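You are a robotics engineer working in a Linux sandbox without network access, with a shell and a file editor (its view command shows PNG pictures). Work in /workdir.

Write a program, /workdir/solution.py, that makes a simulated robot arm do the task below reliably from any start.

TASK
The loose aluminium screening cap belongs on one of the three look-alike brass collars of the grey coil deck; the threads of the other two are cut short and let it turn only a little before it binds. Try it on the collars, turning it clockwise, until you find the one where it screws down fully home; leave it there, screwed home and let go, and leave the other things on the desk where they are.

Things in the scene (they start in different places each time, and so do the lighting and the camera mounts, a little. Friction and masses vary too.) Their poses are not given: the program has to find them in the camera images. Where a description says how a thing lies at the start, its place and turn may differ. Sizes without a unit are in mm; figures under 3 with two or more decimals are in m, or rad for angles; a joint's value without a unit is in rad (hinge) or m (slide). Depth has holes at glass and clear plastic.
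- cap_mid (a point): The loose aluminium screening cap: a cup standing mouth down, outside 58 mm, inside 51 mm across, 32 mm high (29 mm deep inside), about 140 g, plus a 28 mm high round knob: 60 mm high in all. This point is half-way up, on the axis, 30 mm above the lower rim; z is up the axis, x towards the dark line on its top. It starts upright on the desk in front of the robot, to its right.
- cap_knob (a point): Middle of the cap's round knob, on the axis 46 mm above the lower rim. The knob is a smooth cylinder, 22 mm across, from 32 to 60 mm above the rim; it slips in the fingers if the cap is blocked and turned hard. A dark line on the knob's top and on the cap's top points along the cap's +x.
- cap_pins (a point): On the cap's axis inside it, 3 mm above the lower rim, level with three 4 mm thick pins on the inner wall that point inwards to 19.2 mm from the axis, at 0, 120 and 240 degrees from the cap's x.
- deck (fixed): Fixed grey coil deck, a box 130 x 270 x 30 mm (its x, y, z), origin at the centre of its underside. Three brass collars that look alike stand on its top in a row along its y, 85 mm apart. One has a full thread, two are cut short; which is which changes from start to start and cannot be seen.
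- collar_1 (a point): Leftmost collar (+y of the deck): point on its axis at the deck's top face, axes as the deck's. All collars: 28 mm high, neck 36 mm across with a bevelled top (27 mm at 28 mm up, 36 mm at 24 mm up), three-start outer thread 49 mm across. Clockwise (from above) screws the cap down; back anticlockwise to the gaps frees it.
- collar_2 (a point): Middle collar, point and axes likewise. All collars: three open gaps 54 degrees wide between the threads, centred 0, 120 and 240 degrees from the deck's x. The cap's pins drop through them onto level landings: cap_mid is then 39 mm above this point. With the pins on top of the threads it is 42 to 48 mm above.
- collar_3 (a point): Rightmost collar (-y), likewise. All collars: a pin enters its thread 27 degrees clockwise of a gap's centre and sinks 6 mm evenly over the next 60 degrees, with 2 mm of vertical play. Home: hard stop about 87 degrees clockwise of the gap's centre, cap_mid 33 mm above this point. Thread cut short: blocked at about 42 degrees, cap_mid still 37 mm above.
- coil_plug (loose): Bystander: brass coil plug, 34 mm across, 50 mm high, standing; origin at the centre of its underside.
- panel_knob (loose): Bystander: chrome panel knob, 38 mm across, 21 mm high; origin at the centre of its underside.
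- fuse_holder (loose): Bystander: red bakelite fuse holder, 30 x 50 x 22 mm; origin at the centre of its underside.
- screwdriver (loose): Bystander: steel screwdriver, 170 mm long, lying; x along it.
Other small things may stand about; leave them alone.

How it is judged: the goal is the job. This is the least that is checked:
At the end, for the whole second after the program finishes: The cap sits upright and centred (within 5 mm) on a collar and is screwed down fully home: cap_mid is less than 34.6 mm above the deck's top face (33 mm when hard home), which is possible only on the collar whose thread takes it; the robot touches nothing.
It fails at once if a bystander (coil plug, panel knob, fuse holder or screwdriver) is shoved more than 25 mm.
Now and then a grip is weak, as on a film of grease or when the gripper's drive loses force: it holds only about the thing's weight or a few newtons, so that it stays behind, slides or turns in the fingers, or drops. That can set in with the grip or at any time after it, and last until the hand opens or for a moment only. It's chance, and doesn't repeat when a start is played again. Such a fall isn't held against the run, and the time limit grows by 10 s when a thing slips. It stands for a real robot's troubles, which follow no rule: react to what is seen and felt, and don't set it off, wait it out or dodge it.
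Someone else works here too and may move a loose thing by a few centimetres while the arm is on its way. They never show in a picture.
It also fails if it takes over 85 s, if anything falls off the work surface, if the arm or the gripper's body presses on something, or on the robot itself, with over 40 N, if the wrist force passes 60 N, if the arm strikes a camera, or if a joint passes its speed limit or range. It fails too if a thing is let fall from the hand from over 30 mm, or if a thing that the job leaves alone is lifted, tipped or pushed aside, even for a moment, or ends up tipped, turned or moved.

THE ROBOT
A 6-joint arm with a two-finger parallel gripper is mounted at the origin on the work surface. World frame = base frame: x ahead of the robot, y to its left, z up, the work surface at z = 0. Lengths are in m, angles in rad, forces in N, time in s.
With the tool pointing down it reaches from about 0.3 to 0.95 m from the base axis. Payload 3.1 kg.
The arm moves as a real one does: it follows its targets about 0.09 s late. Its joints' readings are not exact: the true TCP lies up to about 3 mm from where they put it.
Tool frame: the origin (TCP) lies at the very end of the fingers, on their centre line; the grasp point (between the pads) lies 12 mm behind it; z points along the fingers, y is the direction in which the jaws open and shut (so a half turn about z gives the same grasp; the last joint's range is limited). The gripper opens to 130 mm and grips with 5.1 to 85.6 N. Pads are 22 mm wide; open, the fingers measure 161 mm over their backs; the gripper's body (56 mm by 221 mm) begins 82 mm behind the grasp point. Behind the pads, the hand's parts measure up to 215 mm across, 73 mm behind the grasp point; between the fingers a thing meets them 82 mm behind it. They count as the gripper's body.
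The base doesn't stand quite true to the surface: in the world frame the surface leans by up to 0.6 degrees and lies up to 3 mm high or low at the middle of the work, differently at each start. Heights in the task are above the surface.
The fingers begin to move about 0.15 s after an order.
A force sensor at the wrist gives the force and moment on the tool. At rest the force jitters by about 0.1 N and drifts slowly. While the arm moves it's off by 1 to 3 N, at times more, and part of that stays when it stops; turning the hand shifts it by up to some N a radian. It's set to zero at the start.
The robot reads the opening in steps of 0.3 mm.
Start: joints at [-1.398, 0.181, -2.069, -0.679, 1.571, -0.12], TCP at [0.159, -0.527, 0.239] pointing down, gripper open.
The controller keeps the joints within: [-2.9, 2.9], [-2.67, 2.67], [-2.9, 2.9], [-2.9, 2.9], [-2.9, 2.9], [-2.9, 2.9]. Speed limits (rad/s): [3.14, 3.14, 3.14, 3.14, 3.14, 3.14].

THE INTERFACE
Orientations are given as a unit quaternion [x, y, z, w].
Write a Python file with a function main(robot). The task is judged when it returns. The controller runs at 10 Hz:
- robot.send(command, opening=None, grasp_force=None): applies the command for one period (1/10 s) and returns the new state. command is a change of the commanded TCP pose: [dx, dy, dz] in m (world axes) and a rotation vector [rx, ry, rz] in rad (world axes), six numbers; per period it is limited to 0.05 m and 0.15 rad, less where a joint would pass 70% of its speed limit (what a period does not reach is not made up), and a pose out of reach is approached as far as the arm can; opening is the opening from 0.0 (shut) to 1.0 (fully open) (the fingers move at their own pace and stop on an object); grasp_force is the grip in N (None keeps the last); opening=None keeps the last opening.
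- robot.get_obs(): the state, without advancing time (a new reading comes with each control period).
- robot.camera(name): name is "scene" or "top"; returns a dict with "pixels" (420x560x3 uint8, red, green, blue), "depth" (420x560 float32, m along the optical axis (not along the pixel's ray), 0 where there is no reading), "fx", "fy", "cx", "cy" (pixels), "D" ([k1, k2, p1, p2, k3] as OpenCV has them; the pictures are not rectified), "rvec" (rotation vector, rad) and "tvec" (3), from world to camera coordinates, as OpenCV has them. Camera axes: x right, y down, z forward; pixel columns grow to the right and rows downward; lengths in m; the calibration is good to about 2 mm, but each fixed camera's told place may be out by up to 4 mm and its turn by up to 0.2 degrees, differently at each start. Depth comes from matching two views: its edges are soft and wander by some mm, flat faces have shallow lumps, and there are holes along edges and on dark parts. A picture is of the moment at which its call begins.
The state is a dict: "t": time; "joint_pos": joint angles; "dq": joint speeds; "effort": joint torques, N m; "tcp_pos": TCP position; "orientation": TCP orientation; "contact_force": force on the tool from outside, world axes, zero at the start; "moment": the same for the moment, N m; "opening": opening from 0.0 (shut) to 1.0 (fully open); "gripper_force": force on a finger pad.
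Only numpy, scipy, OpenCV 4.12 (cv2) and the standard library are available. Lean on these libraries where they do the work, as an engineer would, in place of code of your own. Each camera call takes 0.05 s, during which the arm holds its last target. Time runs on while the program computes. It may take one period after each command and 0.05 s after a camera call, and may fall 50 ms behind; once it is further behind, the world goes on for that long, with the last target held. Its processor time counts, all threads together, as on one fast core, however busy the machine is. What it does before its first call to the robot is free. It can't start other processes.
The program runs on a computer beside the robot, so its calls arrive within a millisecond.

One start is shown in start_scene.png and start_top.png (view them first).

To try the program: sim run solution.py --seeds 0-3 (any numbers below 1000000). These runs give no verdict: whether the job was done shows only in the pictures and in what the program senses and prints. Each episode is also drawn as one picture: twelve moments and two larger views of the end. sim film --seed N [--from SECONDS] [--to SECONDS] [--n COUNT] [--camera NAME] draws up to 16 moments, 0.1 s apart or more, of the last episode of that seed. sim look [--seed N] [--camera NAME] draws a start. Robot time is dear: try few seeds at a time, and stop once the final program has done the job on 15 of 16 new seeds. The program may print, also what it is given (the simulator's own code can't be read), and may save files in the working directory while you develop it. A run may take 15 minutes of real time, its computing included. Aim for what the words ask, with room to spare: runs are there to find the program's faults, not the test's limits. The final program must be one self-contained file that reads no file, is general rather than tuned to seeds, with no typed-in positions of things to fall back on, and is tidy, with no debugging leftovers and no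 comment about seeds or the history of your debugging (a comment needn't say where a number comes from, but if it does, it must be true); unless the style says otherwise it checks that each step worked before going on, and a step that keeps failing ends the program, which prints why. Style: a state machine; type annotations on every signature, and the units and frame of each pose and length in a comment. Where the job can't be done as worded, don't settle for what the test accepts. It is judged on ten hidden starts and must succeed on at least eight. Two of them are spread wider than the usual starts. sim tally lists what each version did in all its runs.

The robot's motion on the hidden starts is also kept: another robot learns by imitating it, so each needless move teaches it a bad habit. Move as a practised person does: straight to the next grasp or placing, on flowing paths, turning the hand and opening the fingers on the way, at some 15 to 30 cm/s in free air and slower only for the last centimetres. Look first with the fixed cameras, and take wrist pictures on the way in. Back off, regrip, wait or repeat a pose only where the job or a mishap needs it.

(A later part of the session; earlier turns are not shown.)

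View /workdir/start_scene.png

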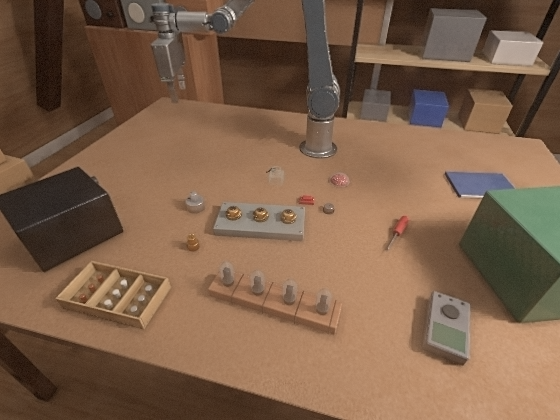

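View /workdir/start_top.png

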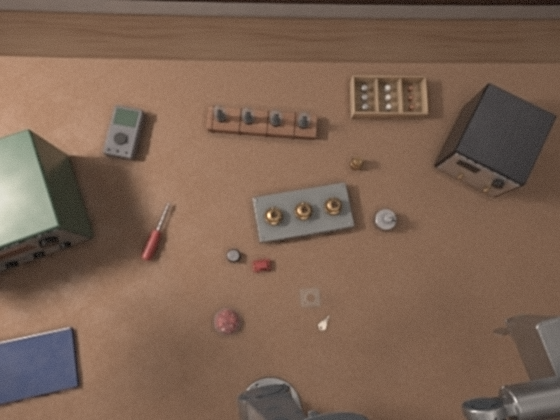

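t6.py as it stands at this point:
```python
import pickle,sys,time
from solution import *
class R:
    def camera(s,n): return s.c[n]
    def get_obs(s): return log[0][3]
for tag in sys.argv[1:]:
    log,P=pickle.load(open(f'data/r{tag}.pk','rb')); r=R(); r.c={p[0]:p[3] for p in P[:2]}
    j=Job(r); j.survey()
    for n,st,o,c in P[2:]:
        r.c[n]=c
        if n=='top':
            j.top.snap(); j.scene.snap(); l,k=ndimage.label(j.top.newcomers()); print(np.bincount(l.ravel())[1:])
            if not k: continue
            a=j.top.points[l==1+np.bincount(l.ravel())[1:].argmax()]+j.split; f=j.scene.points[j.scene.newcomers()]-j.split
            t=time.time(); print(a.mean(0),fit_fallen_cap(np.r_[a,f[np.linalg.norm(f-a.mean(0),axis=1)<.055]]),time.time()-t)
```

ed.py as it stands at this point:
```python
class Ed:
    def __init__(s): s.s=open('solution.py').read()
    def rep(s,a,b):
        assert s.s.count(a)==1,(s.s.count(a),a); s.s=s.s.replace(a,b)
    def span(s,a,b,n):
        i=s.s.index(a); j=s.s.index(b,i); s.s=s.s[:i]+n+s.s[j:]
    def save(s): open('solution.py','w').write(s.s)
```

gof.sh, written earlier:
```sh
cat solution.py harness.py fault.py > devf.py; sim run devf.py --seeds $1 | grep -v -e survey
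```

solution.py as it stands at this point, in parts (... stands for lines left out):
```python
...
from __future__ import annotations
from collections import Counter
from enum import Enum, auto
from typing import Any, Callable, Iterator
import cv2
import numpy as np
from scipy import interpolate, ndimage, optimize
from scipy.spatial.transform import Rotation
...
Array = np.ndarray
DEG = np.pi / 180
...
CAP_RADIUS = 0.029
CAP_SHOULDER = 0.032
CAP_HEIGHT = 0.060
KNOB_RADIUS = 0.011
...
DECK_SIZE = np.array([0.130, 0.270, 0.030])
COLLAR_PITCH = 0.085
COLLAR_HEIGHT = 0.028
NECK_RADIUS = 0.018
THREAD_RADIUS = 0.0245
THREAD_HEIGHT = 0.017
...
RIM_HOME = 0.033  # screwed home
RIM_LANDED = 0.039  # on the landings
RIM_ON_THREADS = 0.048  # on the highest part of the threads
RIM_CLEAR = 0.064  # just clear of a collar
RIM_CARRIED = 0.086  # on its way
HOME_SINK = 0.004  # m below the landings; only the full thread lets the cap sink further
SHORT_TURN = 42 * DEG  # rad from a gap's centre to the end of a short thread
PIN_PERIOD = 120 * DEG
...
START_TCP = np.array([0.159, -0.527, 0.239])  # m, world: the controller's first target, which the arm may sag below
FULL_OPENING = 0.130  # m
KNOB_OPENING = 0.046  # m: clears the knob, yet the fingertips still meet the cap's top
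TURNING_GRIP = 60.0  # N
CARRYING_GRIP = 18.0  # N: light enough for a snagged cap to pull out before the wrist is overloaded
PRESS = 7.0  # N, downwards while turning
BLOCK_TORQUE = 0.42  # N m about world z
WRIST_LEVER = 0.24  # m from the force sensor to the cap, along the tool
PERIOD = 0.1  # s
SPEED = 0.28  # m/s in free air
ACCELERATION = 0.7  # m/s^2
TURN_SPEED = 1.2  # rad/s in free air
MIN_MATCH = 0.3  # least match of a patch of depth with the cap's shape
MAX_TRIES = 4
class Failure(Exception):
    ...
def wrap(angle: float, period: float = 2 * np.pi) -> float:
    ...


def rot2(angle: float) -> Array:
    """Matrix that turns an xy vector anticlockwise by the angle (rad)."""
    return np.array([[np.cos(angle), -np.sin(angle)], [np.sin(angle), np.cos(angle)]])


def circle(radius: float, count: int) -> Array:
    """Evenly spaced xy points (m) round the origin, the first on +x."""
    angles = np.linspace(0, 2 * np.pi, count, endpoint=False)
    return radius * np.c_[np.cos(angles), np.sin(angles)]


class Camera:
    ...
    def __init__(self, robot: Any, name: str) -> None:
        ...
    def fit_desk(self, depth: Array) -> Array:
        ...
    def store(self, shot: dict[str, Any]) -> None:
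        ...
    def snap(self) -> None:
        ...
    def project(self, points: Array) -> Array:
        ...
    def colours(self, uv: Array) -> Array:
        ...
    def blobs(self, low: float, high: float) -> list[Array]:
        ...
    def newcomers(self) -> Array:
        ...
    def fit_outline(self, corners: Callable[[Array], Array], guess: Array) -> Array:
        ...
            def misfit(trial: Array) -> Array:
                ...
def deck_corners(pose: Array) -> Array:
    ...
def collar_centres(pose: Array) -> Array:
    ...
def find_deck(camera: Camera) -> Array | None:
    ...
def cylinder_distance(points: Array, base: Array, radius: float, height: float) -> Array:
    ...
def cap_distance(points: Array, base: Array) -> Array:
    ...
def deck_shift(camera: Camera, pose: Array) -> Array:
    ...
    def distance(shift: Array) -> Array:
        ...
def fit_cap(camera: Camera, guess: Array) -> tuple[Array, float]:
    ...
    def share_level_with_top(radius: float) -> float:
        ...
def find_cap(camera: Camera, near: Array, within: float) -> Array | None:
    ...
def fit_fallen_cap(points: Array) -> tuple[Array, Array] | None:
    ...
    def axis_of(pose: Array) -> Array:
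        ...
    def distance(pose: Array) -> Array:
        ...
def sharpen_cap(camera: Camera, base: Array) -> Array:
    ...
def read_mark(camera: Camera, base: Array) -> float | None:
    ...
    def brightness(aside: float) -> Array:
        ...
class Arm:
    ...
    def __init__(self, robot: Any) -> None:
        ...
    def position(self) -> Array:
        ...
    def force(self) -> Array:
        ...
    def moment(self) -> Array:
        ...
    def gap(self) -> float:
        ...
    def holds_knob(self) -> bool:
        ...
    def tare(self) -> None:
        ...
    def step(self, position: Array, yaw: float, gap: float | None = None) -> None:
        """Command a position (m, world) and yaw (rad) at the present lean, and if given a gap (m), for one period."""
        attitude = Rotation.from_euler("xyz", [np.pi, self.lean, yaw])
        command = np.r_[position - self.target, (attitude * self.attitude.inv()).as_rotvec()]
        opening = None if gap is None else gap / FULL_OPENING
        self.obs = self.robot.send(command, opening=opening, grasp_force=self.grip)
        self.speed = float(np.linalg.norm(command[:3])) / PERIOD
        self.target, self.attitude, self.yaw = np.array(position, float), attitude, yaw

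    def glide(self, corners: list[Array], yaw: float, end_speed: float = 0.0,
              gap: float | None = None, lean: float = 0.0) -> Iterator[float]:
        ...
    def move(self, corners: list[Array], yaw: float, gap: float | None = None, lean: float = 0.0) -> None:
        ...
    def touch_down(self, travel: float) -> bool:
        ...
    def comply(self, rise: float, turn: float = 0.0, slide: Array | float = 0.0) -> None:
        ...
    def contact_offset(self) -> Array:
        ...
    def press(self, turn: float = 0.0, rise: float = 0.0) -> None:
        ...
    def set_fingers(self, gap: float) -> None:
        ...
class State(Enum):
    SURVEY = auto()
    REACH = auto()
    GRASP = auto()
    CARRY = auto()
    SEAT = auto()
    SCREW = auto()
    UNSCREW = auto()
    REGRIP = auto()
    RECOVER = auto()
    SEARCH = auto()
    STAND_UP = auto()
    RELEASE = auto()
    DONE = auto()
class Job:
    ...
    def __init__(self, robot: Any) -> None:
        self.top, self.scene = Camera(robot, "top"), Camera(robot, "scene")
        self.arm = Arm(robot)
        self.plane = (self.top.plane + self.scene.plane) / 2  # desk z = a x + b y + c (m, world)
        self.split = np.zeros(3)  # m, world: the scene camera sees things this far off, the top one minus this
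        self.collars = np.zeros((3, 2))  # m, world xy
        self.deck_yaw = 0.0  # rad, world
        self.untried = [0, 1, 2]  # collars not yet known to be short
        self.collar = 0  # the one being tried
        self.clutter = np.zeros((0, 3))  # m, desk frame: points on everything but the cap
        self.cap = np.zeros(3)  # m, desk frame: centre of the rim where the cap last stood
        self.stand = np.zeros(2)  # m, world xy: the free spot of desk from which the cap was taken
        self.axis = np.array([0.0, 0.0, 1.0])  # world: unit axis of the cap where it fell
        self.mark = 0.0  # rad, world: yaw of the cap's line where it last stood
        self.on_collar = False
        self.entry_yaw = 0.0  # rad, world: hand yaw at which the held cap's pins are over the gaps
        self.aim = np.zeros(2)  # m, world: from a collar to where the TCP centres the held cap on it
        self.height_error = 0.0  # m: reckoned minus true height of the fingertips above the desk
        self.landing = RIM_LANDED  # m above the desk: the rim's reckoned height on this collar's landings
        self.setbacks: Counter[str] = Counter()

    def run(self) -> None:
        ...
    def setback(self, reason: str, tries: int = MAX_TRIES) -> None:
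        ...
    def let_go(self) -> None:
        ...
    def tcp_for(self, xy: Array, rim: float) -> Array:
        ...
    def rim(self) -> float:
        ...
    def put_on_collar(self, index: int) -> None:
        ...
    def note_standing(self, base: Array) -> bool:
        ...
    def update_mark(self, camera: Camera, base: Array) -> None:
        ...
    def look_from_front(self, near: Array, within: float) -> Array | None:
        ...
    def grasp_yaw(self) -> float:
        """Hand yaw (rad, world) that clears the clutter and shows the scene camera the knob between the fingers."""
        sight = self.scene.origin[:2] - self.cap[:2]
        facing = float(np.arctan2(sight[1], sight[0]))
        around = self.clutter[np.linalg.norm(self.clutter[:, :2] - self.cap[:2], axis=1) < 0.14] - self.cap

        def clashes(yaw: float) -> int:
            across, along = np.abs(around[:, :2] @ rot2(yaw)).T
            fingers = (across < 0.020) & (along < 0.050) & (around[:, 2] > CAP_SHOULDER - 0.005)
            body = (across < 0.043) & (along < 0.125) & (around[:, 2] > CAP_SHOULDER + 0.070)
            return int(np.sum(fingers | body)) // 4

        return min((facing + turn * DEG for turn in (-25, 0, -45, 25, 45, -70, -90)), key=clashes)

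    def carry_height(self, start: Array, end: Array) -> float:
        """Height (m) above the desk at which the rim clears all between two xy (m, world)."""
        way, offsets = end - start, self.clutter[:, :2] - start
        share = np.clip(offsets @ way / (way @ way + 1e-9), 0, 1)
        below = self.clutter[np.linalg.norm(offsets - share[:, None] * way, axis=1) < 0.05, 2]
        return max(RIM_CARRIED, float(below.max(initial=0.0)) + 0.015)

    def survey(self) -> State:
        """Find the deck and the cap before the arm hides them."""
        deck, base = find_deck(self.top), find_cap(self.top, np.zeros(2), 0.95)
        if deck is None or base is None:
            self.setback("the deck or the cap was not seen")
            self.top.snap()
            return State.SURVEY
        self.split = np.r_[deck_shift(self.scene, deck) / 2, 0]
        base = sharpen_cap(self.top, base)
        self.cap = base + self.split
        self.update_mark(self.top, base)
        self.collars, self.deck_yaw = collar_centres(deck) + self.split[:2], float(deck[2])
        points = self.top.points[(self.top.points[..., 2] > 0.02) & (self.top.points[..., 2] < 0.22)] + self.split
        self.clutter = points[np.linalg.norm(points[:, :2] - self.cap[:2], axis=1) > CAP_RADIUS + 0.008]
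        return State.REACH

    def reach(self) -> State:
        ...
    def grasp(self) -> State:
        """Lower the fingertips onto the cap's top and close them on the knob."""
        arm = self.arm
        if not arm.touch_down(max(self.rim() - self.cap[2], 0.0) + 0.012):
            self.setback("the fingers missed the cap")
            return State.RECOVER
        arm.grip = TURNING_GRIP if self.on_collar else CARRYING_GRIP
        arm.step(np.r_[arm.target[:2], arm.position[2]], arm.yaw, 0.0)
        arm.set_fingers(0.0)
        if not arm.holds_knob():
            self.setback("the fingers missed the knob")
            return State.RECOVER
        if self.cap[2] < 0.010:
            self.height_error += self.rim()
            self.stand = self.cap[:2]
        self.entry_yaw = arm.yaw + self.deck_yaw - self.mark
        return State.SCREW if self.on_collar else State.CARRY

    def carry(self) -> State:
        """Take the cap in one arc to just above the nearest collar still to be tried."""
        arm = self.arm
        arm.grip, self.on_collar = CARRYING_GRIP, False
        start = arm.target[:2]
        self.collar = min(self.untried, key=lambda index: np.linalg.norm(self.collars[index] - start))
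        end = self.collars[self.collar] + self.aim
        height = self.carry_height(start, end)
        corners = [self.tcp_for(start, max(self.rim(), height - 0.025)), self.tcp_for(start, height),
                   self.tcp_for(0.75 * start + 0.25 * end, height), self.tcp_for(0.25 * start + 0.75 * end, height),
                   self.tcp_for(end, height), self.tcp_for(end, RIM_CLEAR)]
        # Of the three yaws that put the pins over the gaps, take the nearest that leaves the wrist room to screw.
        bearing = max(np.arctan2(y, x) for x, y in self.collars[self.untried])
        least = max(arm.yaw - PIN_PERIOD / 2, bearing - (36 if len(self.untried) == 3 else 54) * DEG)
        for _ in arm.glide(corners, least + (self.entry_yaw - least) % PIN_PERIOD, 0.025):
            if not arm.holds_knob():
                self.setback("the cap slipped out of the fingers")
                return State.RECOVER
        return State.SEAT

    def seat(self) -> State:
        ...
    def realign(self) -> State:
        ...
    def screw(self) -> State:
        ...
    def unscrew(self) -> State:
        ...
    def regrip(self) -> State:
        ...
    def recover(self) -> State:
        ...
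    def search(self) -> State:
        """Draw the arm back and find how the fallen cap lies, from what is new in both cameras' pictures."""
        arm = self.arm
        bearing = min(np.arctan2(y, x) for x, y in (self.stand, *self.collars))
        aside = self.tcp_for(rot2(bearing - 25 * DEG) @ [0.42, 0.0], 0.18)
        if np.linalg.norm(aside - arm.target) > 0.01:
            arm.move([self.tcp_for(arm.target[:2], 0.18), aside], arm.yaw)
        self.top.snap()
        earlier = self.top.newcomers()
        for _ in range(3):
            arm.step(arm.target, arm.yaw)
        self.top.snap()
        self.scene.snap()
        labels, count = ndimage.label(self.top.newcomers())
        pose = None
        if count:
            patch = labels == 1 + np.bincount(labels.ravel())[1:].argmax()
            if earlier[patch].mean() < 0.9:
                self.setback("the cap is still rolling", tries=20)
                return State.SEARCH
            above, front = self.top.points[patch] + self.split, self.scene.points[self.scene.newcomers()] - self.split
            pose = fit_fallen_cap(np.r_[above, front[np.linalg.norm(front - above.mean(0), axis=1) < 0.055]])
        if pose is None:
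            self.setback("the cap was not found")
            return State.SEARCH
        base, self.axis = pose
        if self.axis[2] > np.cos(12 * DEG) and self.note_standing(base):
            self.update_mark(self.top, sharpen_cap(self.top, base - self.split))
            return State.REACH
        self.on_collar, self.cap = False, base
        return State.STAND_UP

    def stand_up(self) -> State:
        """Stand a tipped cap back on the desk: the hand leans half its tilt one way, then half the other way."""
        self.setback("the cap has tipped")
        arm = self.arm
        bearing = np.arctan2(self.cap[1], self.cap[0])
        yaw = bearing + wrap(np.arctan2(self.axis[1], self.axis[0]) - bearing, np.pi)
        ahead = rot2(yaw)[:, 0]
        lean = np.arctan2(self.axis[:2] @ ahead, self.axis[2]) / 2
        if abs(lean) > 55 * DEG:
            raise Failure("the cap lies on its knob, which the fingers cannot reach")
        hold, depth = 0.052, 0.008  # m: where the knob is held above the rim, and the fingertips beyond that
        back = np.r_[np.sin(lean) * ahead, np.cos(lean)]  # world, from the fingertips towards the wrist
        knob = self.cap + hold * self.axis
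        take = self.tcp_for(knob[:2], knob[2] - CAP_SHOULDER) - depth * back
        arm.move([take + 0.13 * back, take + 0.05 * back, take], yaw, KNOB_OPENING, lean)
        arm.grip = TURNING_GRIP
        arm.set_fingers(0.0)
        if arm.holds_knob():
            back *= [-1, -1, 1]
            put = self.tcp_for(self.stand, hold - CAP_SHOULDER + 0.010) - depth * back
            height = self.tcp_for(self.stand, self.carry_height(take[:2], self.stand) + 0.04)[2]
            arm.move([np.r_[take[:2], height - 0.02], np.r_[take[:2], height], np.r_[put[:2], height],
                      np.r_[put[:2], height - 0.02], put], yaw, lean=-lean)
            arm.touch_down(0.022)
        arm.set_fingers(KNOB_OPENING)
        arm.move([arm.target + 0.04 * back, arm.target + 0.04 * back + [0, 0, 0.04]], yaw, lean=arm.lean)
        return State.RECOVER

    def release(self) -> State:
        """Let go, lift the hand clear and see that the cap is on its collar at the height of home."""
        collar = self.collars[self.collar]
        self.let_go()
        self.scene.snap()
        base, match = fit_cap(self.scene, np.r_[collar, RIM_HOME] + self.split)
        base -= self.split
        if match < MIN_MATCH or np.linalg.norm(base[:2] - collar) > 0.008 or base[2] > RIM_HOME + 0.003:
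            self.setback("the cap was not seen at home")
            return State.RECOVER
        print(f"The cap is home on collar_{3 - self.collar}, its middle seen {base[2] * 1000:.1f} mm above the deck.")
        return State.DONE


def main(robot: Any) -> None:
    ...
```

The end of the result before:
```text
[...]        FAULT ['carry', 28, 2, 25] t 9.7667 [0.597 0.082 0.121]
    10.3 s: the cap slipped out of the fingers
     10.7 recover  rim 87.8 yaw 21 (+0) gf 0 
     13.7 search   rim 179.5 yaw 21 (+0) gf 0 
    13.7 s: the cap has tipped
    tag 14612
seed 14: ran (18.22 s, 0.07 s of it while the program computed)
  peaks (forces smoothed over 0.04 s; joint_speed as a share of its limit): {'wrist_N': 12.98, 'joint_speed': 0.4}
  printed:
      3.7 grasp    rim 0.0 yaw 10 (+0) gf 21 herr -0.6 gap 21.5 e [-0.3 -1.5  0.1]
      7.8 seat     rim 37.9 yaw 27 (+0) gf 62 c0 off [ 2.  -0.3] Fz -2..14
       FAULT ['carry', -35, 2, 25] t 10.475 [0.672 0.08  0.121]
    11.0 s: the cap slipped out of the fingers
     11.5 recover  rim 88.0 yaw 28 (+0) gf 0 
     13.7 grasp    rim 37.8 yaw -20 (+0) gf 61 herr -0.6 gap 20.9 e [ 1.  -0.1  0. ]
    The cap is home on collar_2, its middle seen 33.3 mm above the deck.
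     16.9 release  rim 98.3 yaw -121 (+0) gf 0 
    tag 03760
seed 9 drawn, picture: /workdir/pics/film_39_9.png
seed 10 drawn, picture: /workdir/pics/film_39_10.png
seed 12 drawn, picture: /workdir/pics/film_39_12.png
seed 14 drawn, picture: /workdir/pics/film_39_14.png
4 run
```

```bash
cd /workdir; python - <<'E'
import pickle,numpy as np
from scipy.spatial.transform import Rotation as R
np.set_printoptions(suppress=True,linewidth=200)
for t in('14612','21384'):
  log,_=pickle.load(open(f'data/r{t}.pk','rb')); print(t,log[-1][3]['t'])
  for s,p,y,o,f,m in [l for l in log if l[0]=='stand_up'][::3]:
    print('%.1f'%o['t'],(o['tcp_pos']*1e3).round(),((o['tcp_pos']-p)*1e3).round(),R.from_quat(o['orientation']).as_euler('xyz',True).round(),o['joint_pos'].round(2),o['contact_force'].round())
E
python t6.py 14612 17257 | tail -12
```

View /workdir/pics/film_39_12.png

```text
14612 16.725
14.0 [ 273. -319.  213.] [-3. -4.  1.] [180.  -0.  21.] [-1.02 -0.04 -2.41 -0.81  1.57 -1.39] [ 1. -1.  0.]
14.3 [ 294. -293.  205.] [-10. -15.   5.] [180.  -1.  20.] [-0.95 -0.03 -2.44 -0.85  1.58 -1.3 ] [ 1. -2.  0.]
14.6 [ 343. -231.  187.] [-12. -17.   5.] [180.  -5.  17.] [-0.8   0.01 -2.52 -1.01  1.64 -1.09] [ 2. -0. -0.]
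14.9 [ 394. -169.  167.] [-11. -16.   5.] [180. -13.  10.] [-0.65  0.15 -2.64 -1.37  1.73 -0.81] [ 1. -1.  1.]
15.2 [ 439. -113.  149.] [-10. -15.   4.] [180. -22.   1.] [-0.5   0.46 -2.76 -1.98  1.76 -0.49] [ 2. -0. -1.]
15.5 [483. -63. 131.] [ -9. -16.   4.] [-180.  -31.   -7.] [-0.32  0.83 -2.77 -2.57  1.67 -0.17] [ 4. -2.  0.]
15.8 [529.  -7. 111.] [-12. -15.   5.] [-180.  -40.  -15.] [-0.09  1.05 -2.64 -2.81  1.46  0.14] [ 0. -2. -0.]
16.1 [582.  49.  88.] [-11.  -7.   6.] [-179.  -48.  -22.] [ 0.12  1.14 -2.41 -2.76  1.21  0.35] [ 1. -1.  0.]
16.4 [614.  63.  70.] [-6.  8.  7.] [-179.  -51.  -25.] [ 0.17  1.19 -2.28 -2.7   1.13  0.41] [ 1. -1.  0.]
16.7 [652.  43.  41.] [-12.  10.  13.] [-179.  -54.  -27.] [ 0.13  1.27 -2.12 -2.67  1.11  0.38] [-30.  14.  34.]
21384 31.525
13.7 [ 303. -290.  213.] [-3. -1.  0.] [-180.   -0.   76.] [-0.92 -0.04 -2.41 -0.8   1.57 -2.24] [ 3. -2.  0.]
14.0 [ 330. -268.  203.] [-16.  -8.   2.] [-180.   -1.   74.] [-0.84  0.   -2.41 -0.83  1.58 -2.13] [ 2. -1. -0.]
14.3 [ 393. -223.  184.] [-15.  -6.   2.] [-180.   -6.   62.] [-0.72  0.1  -2.39 -0.89  1.67 -1.8 ] [ 4. -0.  0.]
14.6 [ 441. -193.  170.] [-10.  -5.   2.] [-180.  -11.   45.] [-0.65  0.19 -2.4  -1.04  1.77 -1.44] [ 3. -2. -0.]
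14.9 [ 480. -167.  157.] [-9. -5.  2.] [-180.  -18.   29.] [-0.6   0.31 -2.46 -1.34  1.84 -1.08] [ 3. -2.  0.]
15.2 [ 517. -144.  144.] [-9. -6.  2.] [-180.  -24.   12.] [-0.52  0.49 -2.52 -1.75  1.85 -0.69] [ 2. -2.  0.]
15.5 [ 553. -120.  129.] [-12.  -5.   1.] [-180.  -30.   -4.] [-0.4   0.7  -2.52 -2.14  1.73 -0.29] [ 1. -2. -0.]
15.8 [596. -96. 112.] [-14.  -6.   2.] [-180.  -36.  -20.] [-0.24  0.86 -2.43 -2.34  1.51  0.09] [ 1. -3. -0.]
16.1 [640. -75.  89.] [-6.  7.  3.] [-179.  -41.  -33.] [-0.11  0.97 -2.28 -2.34  1.28  0.36] [ 2. -1.  0.]
16.4 [666. -95.  57.] [-9. 14. 11.] [-179.  -44.  -40.] [-0.1   1.07 -2.15 -2.32  1.18  0.46] [ 1. -1.  0.]
16.7 [ 691. -117.   26.] [-1.  8.  2.] [-180.  -45.  -43.] [-0.12  1.16 -2.04 -2.3   1.15  0.47] [ 2. -0.  5.]
17.0 [ 691. -124.   22.] [-1.  1. -2.] [180. -45. -43.] [-0.13  1.17 -2.03 -2.3   1.15  0.47] [ 1. -2. -0.]
17.3 [ 691. -124.   27.] [ -1.   0. -11.] [180. -45. -43.] [-0.13  1.15 -2.03 -2.28  1.15  0.47] [ 0. -2. -3.]
17.6 [ 693. -124.   79.] [  1.   0. -16.] [180. -39. -43.] [-0.14  0.96 -2.08 -2.07  1.2   0.49] [ 2. -2. -1.]
17.9 [ 691. -124.  122.] [ -1.   0. -12.] [180. -29. -43.] [-0.18  0.74 -2.07 -1.68  1.3   0.51] [ 1. -2. -2.]
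18.2 [ 688. -125.  149.] [ 3.  3. -6.] [180. -20. -43.] [-0.21  0.62 -2.   -1.35  1.39  0.51] [ 1. -1. -2.]
18.5 [ 664. -136.  155.] [ 5.  4. -4.] [180. -10. -43.] [-0.27  0.54 -1.96 -1.08  1.48  0.48] [-0. -1. -1.]
18.8 [ 640. -148.  156.] [ 4.  4. -3.] [180.  -0. -43.] [-0.33  0.49 -1.89 -0.81  1.57  0.43] [-0. -1. -2.]
19.1 [ 615. -161.  156.] [ 4.  3. -3.] [180.  10. -43.] [-0.38  0.48 -1.8  -0.54  1.63  0.36] [-0. -0. -1.]
19.4 [ 589. -174.  158.] [ 5.  3. -0.] [180.  20. -43.] [-0.44  0.5  -1.69 -0.28  1.67  0.3 ] [ 0. -1. -1.]
19.7 [ 561. -189.  153.] [2. 0. 2.] [180.  30. -43.] [-0.49  0.54 -1.59 -0.06  1.7   0.23] [-1. -0. -0.]
20.0 [ 557. -190.  125.] [-2. -1. 14.] [180.  37. -43.] [-0.5   0.63 -1.5   0.08  1.72  0.2 ] [-1. -2.  1.]
20.3 [ 555. -191.   69.] [-4. -2.  8.] [180.  45. -43.] [-0.51  0.76 -1.43  0.14  1.73  0.18] [-1. -1. -2.]
20.6 [ 559. -190.   56.] [-0. -1.  1.] [-180.   45.  -43.] [-0.51  0.79 -1.43  0.12  1.74  0.17] [-1. -1. -0.]
20.9 [ 560. -189.   53.] [ 1. -0.  1.] [-180.   45.  -43.] [-0.51  0.79 -1.43  0.11  1.74  0.17] [-0. -1. -0.]
21.2 [ 560. -189.   49.] [0. 1. 0.] [180.  45. -43.] [-0.51  0.8  -1.44  0.11  1.74  0.18] [-2. -1.  7.]
21.5 [ 559. -189.   48.] [-2.  2. -3.] [-180.   45.  -43.] [-0.51  0.8  -1.44  0.1   1.74  0.18] [-0. -0.  1.]
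21.8 [ 572. -199.   73.] [ -5.   7. -17.] [180.  45. -43.] [-0.51  0.8  -1.35  0.2   1.74  0.17] [-0. -1. -1.]
22.1 [ 579. -208.  112.] [-1.  0. -5.] [-180.   45.  -43.] [-0.52  0.77 -1.27  0.3   1.74  0.17] [-1. -1.  2.]
[ 51 338]
[ 0.42343863 -0.0753244   0.03483957] (array([ 0.40423054, -0.06900439,  0.03982671]), array([ 0.8476149 ,  0.18313989, -0.49800478])) 0.12494611740112305
[391]
[ 0.42324015 -0.07070865  0.03440991] (array([ 0.40647648, -0.06936579,  0.04385175]), array([ 0.76777284,  0.16969352, -0.6178422 ])) 0.13332128524780273
[264  59]
[ 0.43080749 -0.07201726  0.03945791] (array([ 0.40526479, -0.06786073,  0.03977697]), array([ 0.83997741,  0.093942  , -0.53442759])) 0.1224966049194336
[ 38 369  25]
[ 0.42524829 -0.07252672  0.03506414] (array([ 0.40800603, -0.07010894,  0.04038759]), array([ 0.7693489 ,  0.21467561, -0.60167819])) 0.13183856010437012
[441]
[ 0.4204045  -0.06880442  0.03233851] (array([ 0.40672728, -0.0703281 ,  0.04195606]), array([ 0.76541383,  0.23925713, -0.59740916])) 0.13626313209533691
[381]
[ 0.41909005 -0.06728331  0.03403326] (array([ 0.40711331, -0.069817  ,  0.04183287]), array([ 0.7534367 ,  0.24232295, -0.61123868])) 0.12928366661071777
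```

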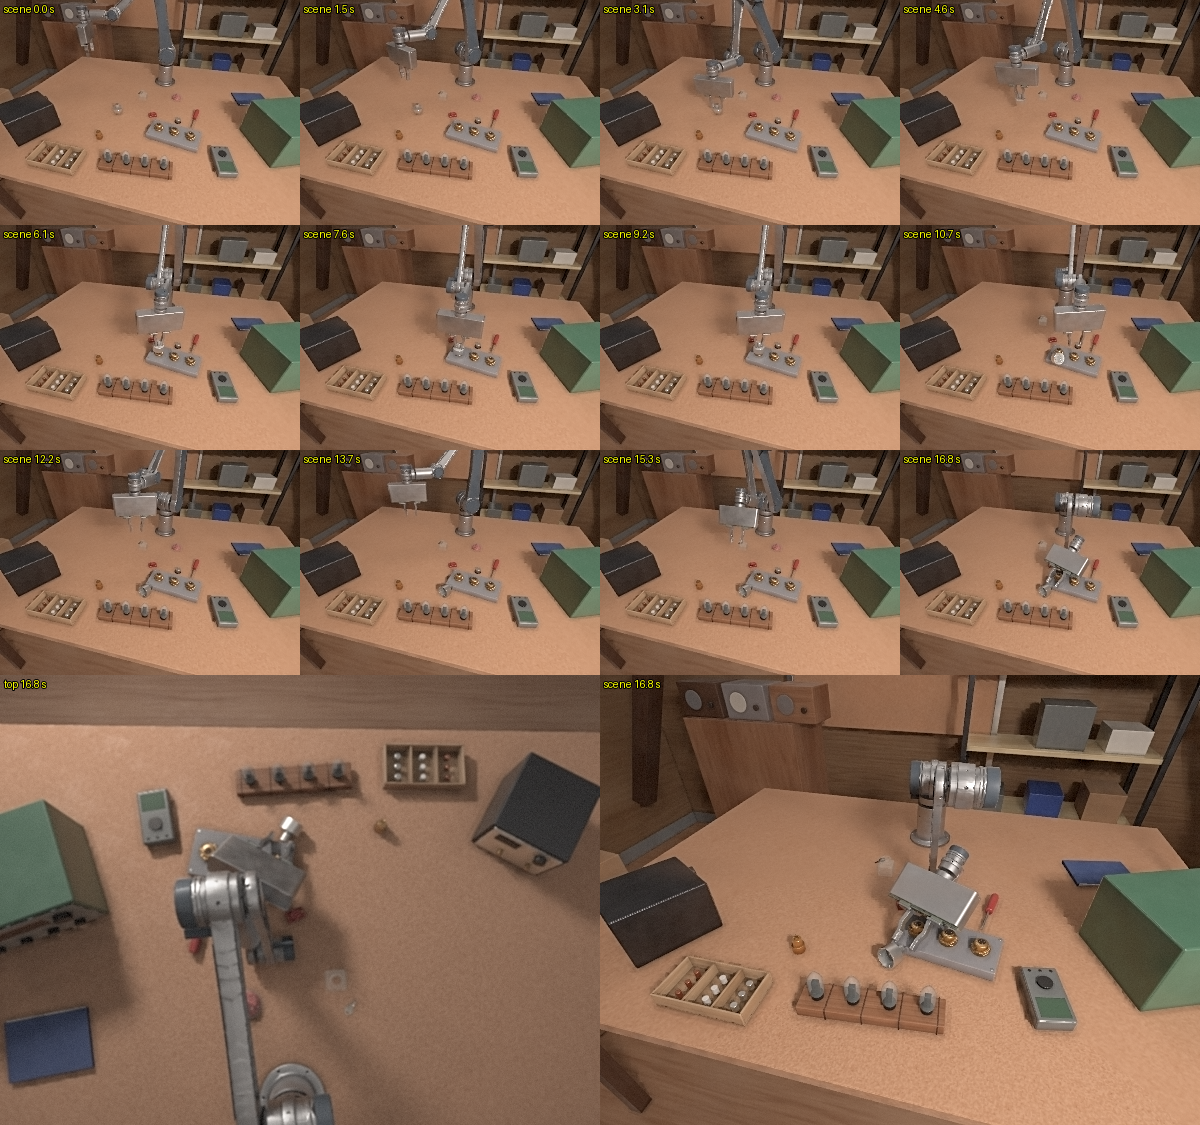

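```bash
cd /workdir; python - <<'E'
from ed import Ed
e=Ed()
e.span("    def stand_up(","    def release(",'''    def stand_up(self) -> State:
        """Take a tipped cap by the knob and lean the hand until the cap can be set down on its rim."""
        self.setback("the cap has tipped")
        arm = self.arm
        hold, depth = 0.052, 0.008  # m: where the knob is held above the rim, and the fingertips beyond that
        knob = self.cap + hold * self.axis  # m, desk frame
        yaw = bearing(knob) + wrap(bearing(self.axis) - bearing(knob), np.pi)
        tilt = np.arctan2(self.axis[:2] @ rot2(yaw)[:, 0], self.axis[2])  # rad, positive away from the base
        # Leaning towards the base folds the forearm down to the desk; leaning away from it uses up reach.
        radius = np.linalg.norm(knob[:2])
        lean = np.clip(tilt, -np.interp(radius, [0.42, 0.67], [0, 30 * DEG]),
                       np.interp(radius, [0.62, 0.92], [45 * DEG, 0]))
        skew = tilt - lean  # rad between the cap's axis and the fingers
        if abs(skew) > 100 * DEG:
            raise Failure("the cap lies with its knob where the fingers cannot reach it")
        back = towards_wrist(yaw, lean)
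        take = self.tcp_for(knob[:2], knob[2] - CAP_SHOULDER) - depth * back
        arm.move([take + 0.08 * back + [0, 0, 0.06], take + 0.06 * back, take], yaw, KNOB_OPENING, lean)
        arm.grip = TURNING_GRIP
        arm.set_fingers(0.0)
        if arm.holds_knob():
            spot = self.free_spot()
            lean = -np.clip(skew, -58 * DEG, 58 * DEG)
            yaw = bearing(spot) + (0.0 if lean > -5 * DEG else np.copysign(140 * DEG, yaw - bearing(knob)))
            back, left = towards_wrist(yaw, lean), abs(skew + lean)  # the cap rocks upright from the tilt left
            put = self.tcp_for(spot, hold * np.cos(left) + CAP_RADIUS * np.sin(left) + 0.010 - CAP_SHOULDER)
            put -= depth * back
            height = self.tcp_for(spot, self.carry_height(take[:2], spot) + 0.05)[2]
            arm.move([np.r_[take[:2], height - 0.02], np.r_[take[:2], height], np.r_[put[:2], height],
                      np.r_[put[:2], height - 0.02], put], yaw, lean=lean)
            if not arm.touch_down(0.025):
                self.setback("the cap did not meet the desk")
        arm.set_fingers(KNOB_OPENING)
        arm.move([arm.target + 0.04 * back, arm.target + 0.04 * back + [0, 0, 0.04]], yaw, lean=lean)
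        return State.RECOVER

''')
e.rep("def circle(",'''def bearing(vector: Array) -> float:
    """World yaw (rad) of a vector's horizontal part."""
    return float(np.arctan2(vector[1], vector[0]))


def towards_wrist(yaw: float, lean: float) -> Array:
    """Unit vector (world) from the fingertips to the wrist of a hand at that yaw and lean (rad)."""
    return np.r_[np.sin(lean) * rot2(yaw)[:, 0], np.cos(lean)]


def circle(''')
e.rep("    def survey(",'''    def free_spot(self) -> Array:
        """An empty xy (m, world) on the desk near the cap, with room beyond it for a leaning hand."""
        outwards = circle(1.0, 72)
        outwards = outwards[outwards[:, 0] > 0.5]
        for outward in sorted(outwards, key=lambda direction: -direction @ self.cap[:2]):
            along, across = (self.clutter[:, :2] @ rot2(bearing(outward)) - [0.46, 0.0]).T
            if not np.any((along > -0.07) & (along < 0.40) & (np.abs(across) < 0.13)
                          & (self.clutter[:, 2] > 0.4 * along)):
                return 0.46 * outward
        raise Failure("there is no room to stand the cap up")

    def survey(''')
e.span("        self.stand = np.zeros(2)","        self.axis =","")
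e.rep("            self.stand = self.cap[:2]\n","")
e.rep('''        bearing = min(np.arctan2(y, x) for x, y in (self.stand, *self.collars))
        aside = self.tcp_for(rot2(bearing - 25 * DEG) @ [0.42, 0.0], 0.18)
''','''        aside = self.tcp_for(rot2(-60 * DEG) @ [0.48, 0.0], 0.18)  # to the right, out of the top camera's way
''')
e.rep('''        bearing = max(np.arctan2(y, x) for x, y in self.collars[self.untried])
        least = max(arm.yaw - PIN_PERIOD / 2, bearing - (''','''        leftmost = max(bearing(xy) for xy in self.collars[self.untried])
        least = max(arm.yaw - PIN_PERIOD / 2, leftmost - (''')
e.rep('''        sight = self.scene.origin[:2] - self.cap[:2]
        facing = float(np.arctan2(sight[1], sight[0]))
''','''        facing = bearing(self.scene.origin - self.cap)
''')
e.rep("np.array(position, float), attitude, yaw\n",'''np.array(position, float), attitude, yaw
        if np.linalg.norm(self.position - self.target) > 0.05:
            raise Failure("the arm is not following its commands")
''')
e.rep("        if self.axis[2] > np.cos(12 * DEG) and","        if self.axis[2] > np.cos(15 * DEG) and")
e.save()
E
echo '{"17257":["carry",-22,2,25],"21384":["carry",-15,2,25],"14612":["carry",28,2,25],"03760":["carry",-8,2,25]}' > fault.json; sh gof.sh 9,10,12,14 | grep -v -e unscrew -e ' screw' -e search
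```

```text
seed 9: stopped at 20.35 s: the force at the wrist passed 60 N (20.35 s, 0.35 s of it while the program computed)
  peaks (forces smoothed over 0.04 s; joint_speed as a share of its limit): {'wrist_N': 60.36, 'joint_speed': 0.5}; upsets: ['cap was moved 22 mm at 1.5 s']
  printed:
    Traceback (most recent call last):
      File "/workdir/devf.py", line 898, in main
        try: j.run()
             ~~~~~^^
      File "/workdir/devf.py", line 525, in run
        state = handlers[state]()
      File "/workdir/devf.py", line 887, in g
        r.state=n; y0=j.arm.yaw; k=len(r.log); out=f(); a=j.arm
                                                   ~^^
      File "/workdir/devf.py", line 836, in stand_up
        arm.move([take + 0.08 * back + [0, 0, 0.06], take + 0.06 * back, take], yaw, KNOB_OPENING, lean)
        ~~~~~~~~^^^^^^^^^^^^^^^^^^^^^^^^^^^^^^^^^^^^^^^^^^^^^^^^^^^^^^^^^^^^^^^^^^^^^^^^^^^^^^^^^^^^^^^^
      File "/workdir/devf.py", line 436, in move
        for _ in self.glide(corners, yaw, gap=gap, lean=lean):
                 ~~~~~~~~~~^^^^^^^^^^^^^^^^^^^^^^^^^^^^^^^^^^
      File "/workdir/devf.py", line 431, in glide
        self.step(np.array(position), heading, gap)
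        ~~~~~~~~~^^^^^^^^^^^^^^^^^^^^^^^^^^^^^^^^^^
      File "/workdir/devf.py", line 400, in step
        self.obs = self.robot.send(command, opening=opening, grasp_force=self.grip)
                   ~~~~~~~~~~~~~~~^^^^^^^^^^^^^^^^^^^^^^^^^^^^^^^^^^^^^^^^^^^^^^^^^
      File "/workdir/devf.py", line 918, in send
        return _send(s,c,**k)
      File "/workdir/devf.py", line 880, in send
        o=s.r.send(c,**k); a=s.job.arm; s.log.append((s.state,a.target+c[:3],a.yaw+c[5],o,a.force_zero,a.moment_zero)); return o
    Over: ended
    
    During handling of the above exception, another exception occurred:
    
    Traceback (most recent call last):
      File "/workdir/devf.py", line 902, in main
        pickle.dump((r.log,r.pics),open('/workdir/data/r%s.pk'%tag,'wb'))
        ~~~~~~~~~~~^^^^^^^^^^^^^^^^^^^^^^^^^^^^^^^^^^^^^^^^^^^^^^^^^^^^^^
    OSError: [Errno 27] File too large
    1.7 s: the cap has been moved
      3.4 grasp    rim 0.0 yaw 2 (+0) gf 21 herr 0.9 gap 21.5 e [1.3 0.  0.1]
      6.2 seat     rim 39.0 yaw -38 (+0) gf 61 c0 off [0.4 0.1] Fz -2..6
       FAULT ['carry', -22, 2, 25] t 8.9333 [ 0.55  -0.182  0.118]
    9.4 s: the cap slipped out of the fingers
      9.8 recover  rim 88.1 yaw -42 (+0) gf 0 
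    12.3 s: the cap is still rolling
    12.8 s: the cap is still rolling
    13.2 s: the cap is still rolling
    13.7 s: the cap is still rolling
    14.1 s: the cap is still rolling
    14.6 s: the cap is still rolling
    15.0 s: the cap is still rolling
    15.5 s: the cap was not found
    16.1 s: the cap is still rolling
    16.5 s: the cap is still rolling
    17.0 s: the cap is still rolling
    17.4 s: the cap has tipped
    tag 17257
seed 10: ran (18.42 s, 0.22 s of it while the program computed)
  peaks (forces smoothed over 0.04 s; joint_speed as a share of its limit): {'wrist_N': 10.83, 'joint_speed': 0.49}
  printed:
      4.0 grasp    rim 0.0 yaw 1 (+0) gf 21 herr 2.5 gap 21.5 e [ 0.6 -0.6  0.1]
      6.9 seat     rim 38.7 yaw 75 (+0) gf 60 c0 off [ 0.7 -0.4] Fz -2..6
       FAULT ['carry', -15, 2, 25] t 9.475 [ 0.599 -0.066  0.119]
    10.0 s: the cap slipped out of the fingers
     10.4 recover  rim 87.7 yaw 76 (+0) gf 0 
    13.3 s: the cap has tipped
    Giving up: there is no room to stand the cap up.
    tag 21384
seed 12: ran (30.69 s, 0.24 s of it while the program computed)
  peaks (forces smoothed over 0.04 s; joint_speed as a share of its limit): {'wrist_N': 11.87, 'joint_speed': 0.4}
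  printed:
      3.7 grasp    rim 0.0 yaw 1 (+0) gf 19 herr 2.4 gap 21.5 e [0.7 0.2 0. ]
      7.0 seat     rim 38.7 yaw 25 (+0) gf 60 c0 off [0.1 0.4] Fz -1..4
       FAULT ['carry', 28, 2, 25] t 9.775 [0.597 0.082 0.121]
    10.3 s: the cap slipped out of the fingers
     10.7 recover  rim 87.8 yaw 21 (+0) gf 0 
     18.5 grasp    rim 0.0 yaw -7 (+0) gf 24 herr 2.2 gap 21.5 e [0.7 3.1 0.1]
     21.8 seat     rim 38.8 yaw 85 (+0) gf 61 c1 off [0.  0.2] Fz -1..8
     26.3 seat     rim 38.9 yaw 81 (+0) gf 64 c2 off [-1.4  0.4] Fz -0..4
    The cap is home on collar_1, its middle seen 32.5 mm above the deck.
     29.3 release  rim 98.2 yaw -10 (+0) gf 0 
    tag 14612
seed 14: ran (36.22 s, 0.22 s of it while the program computed)
  peaks (forces smoothed over 0.04 s; joint_speed as a share of its limit): {'wrist_N': 17.57, 'joint_speed': 0.51}
  printed:
      3.7 grasp    rim 0.0 yaw 10 (+0) gf 21 herr -0.6 gap 21.5 e [-0.3 -1.5  0.1]
      7.8 seat     rim 37.9 yaw 27 (+0) gf 62 c0 off [ 2.  -0.3] Fz -2..14
       FAULT ['carry', -8, 2, 25] t 10.275 [0.677 0.049 0.119]
    10.8 s: the cap slipped out of the fingers
     11.2 recover  rim 94.3 yaw 28 (+0) gf 0 
    14.6 s: the cap has tipped
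     24.4 stand_up rim 75.7 yaw -15 (-43) gf 0 
     26.0 recover  rim 105.5 yaw -15 (+0) gf 0 
     28.3 grasp    rim 0.0 yaw -4 (+0) gf 19 herr -1.4 gap 21.5 e [0.9 0.1 0.2]
     31.7 seat     rim 38.8 yaw 57 (+0) gf 61 c1 off [ 0.8 -1.2] Fz -2..5
    The cap is home on collar_2, its middle seen 33.3 mm above the deck.
     34.9 release  rim 98.6 yaw -44 (+0) gf 0 
    tag 03760
seed 9 drawn, picture: /workdir/pics/film_43_9.png
seed 10 drawn, picture: /workdir/pics/film_43_10.png
seed 12 drawn, picture: /workdir/pics/film_43_12.png
seed 14 drawn, picture: /workdir/pics/film_43_14.png
4 run
```

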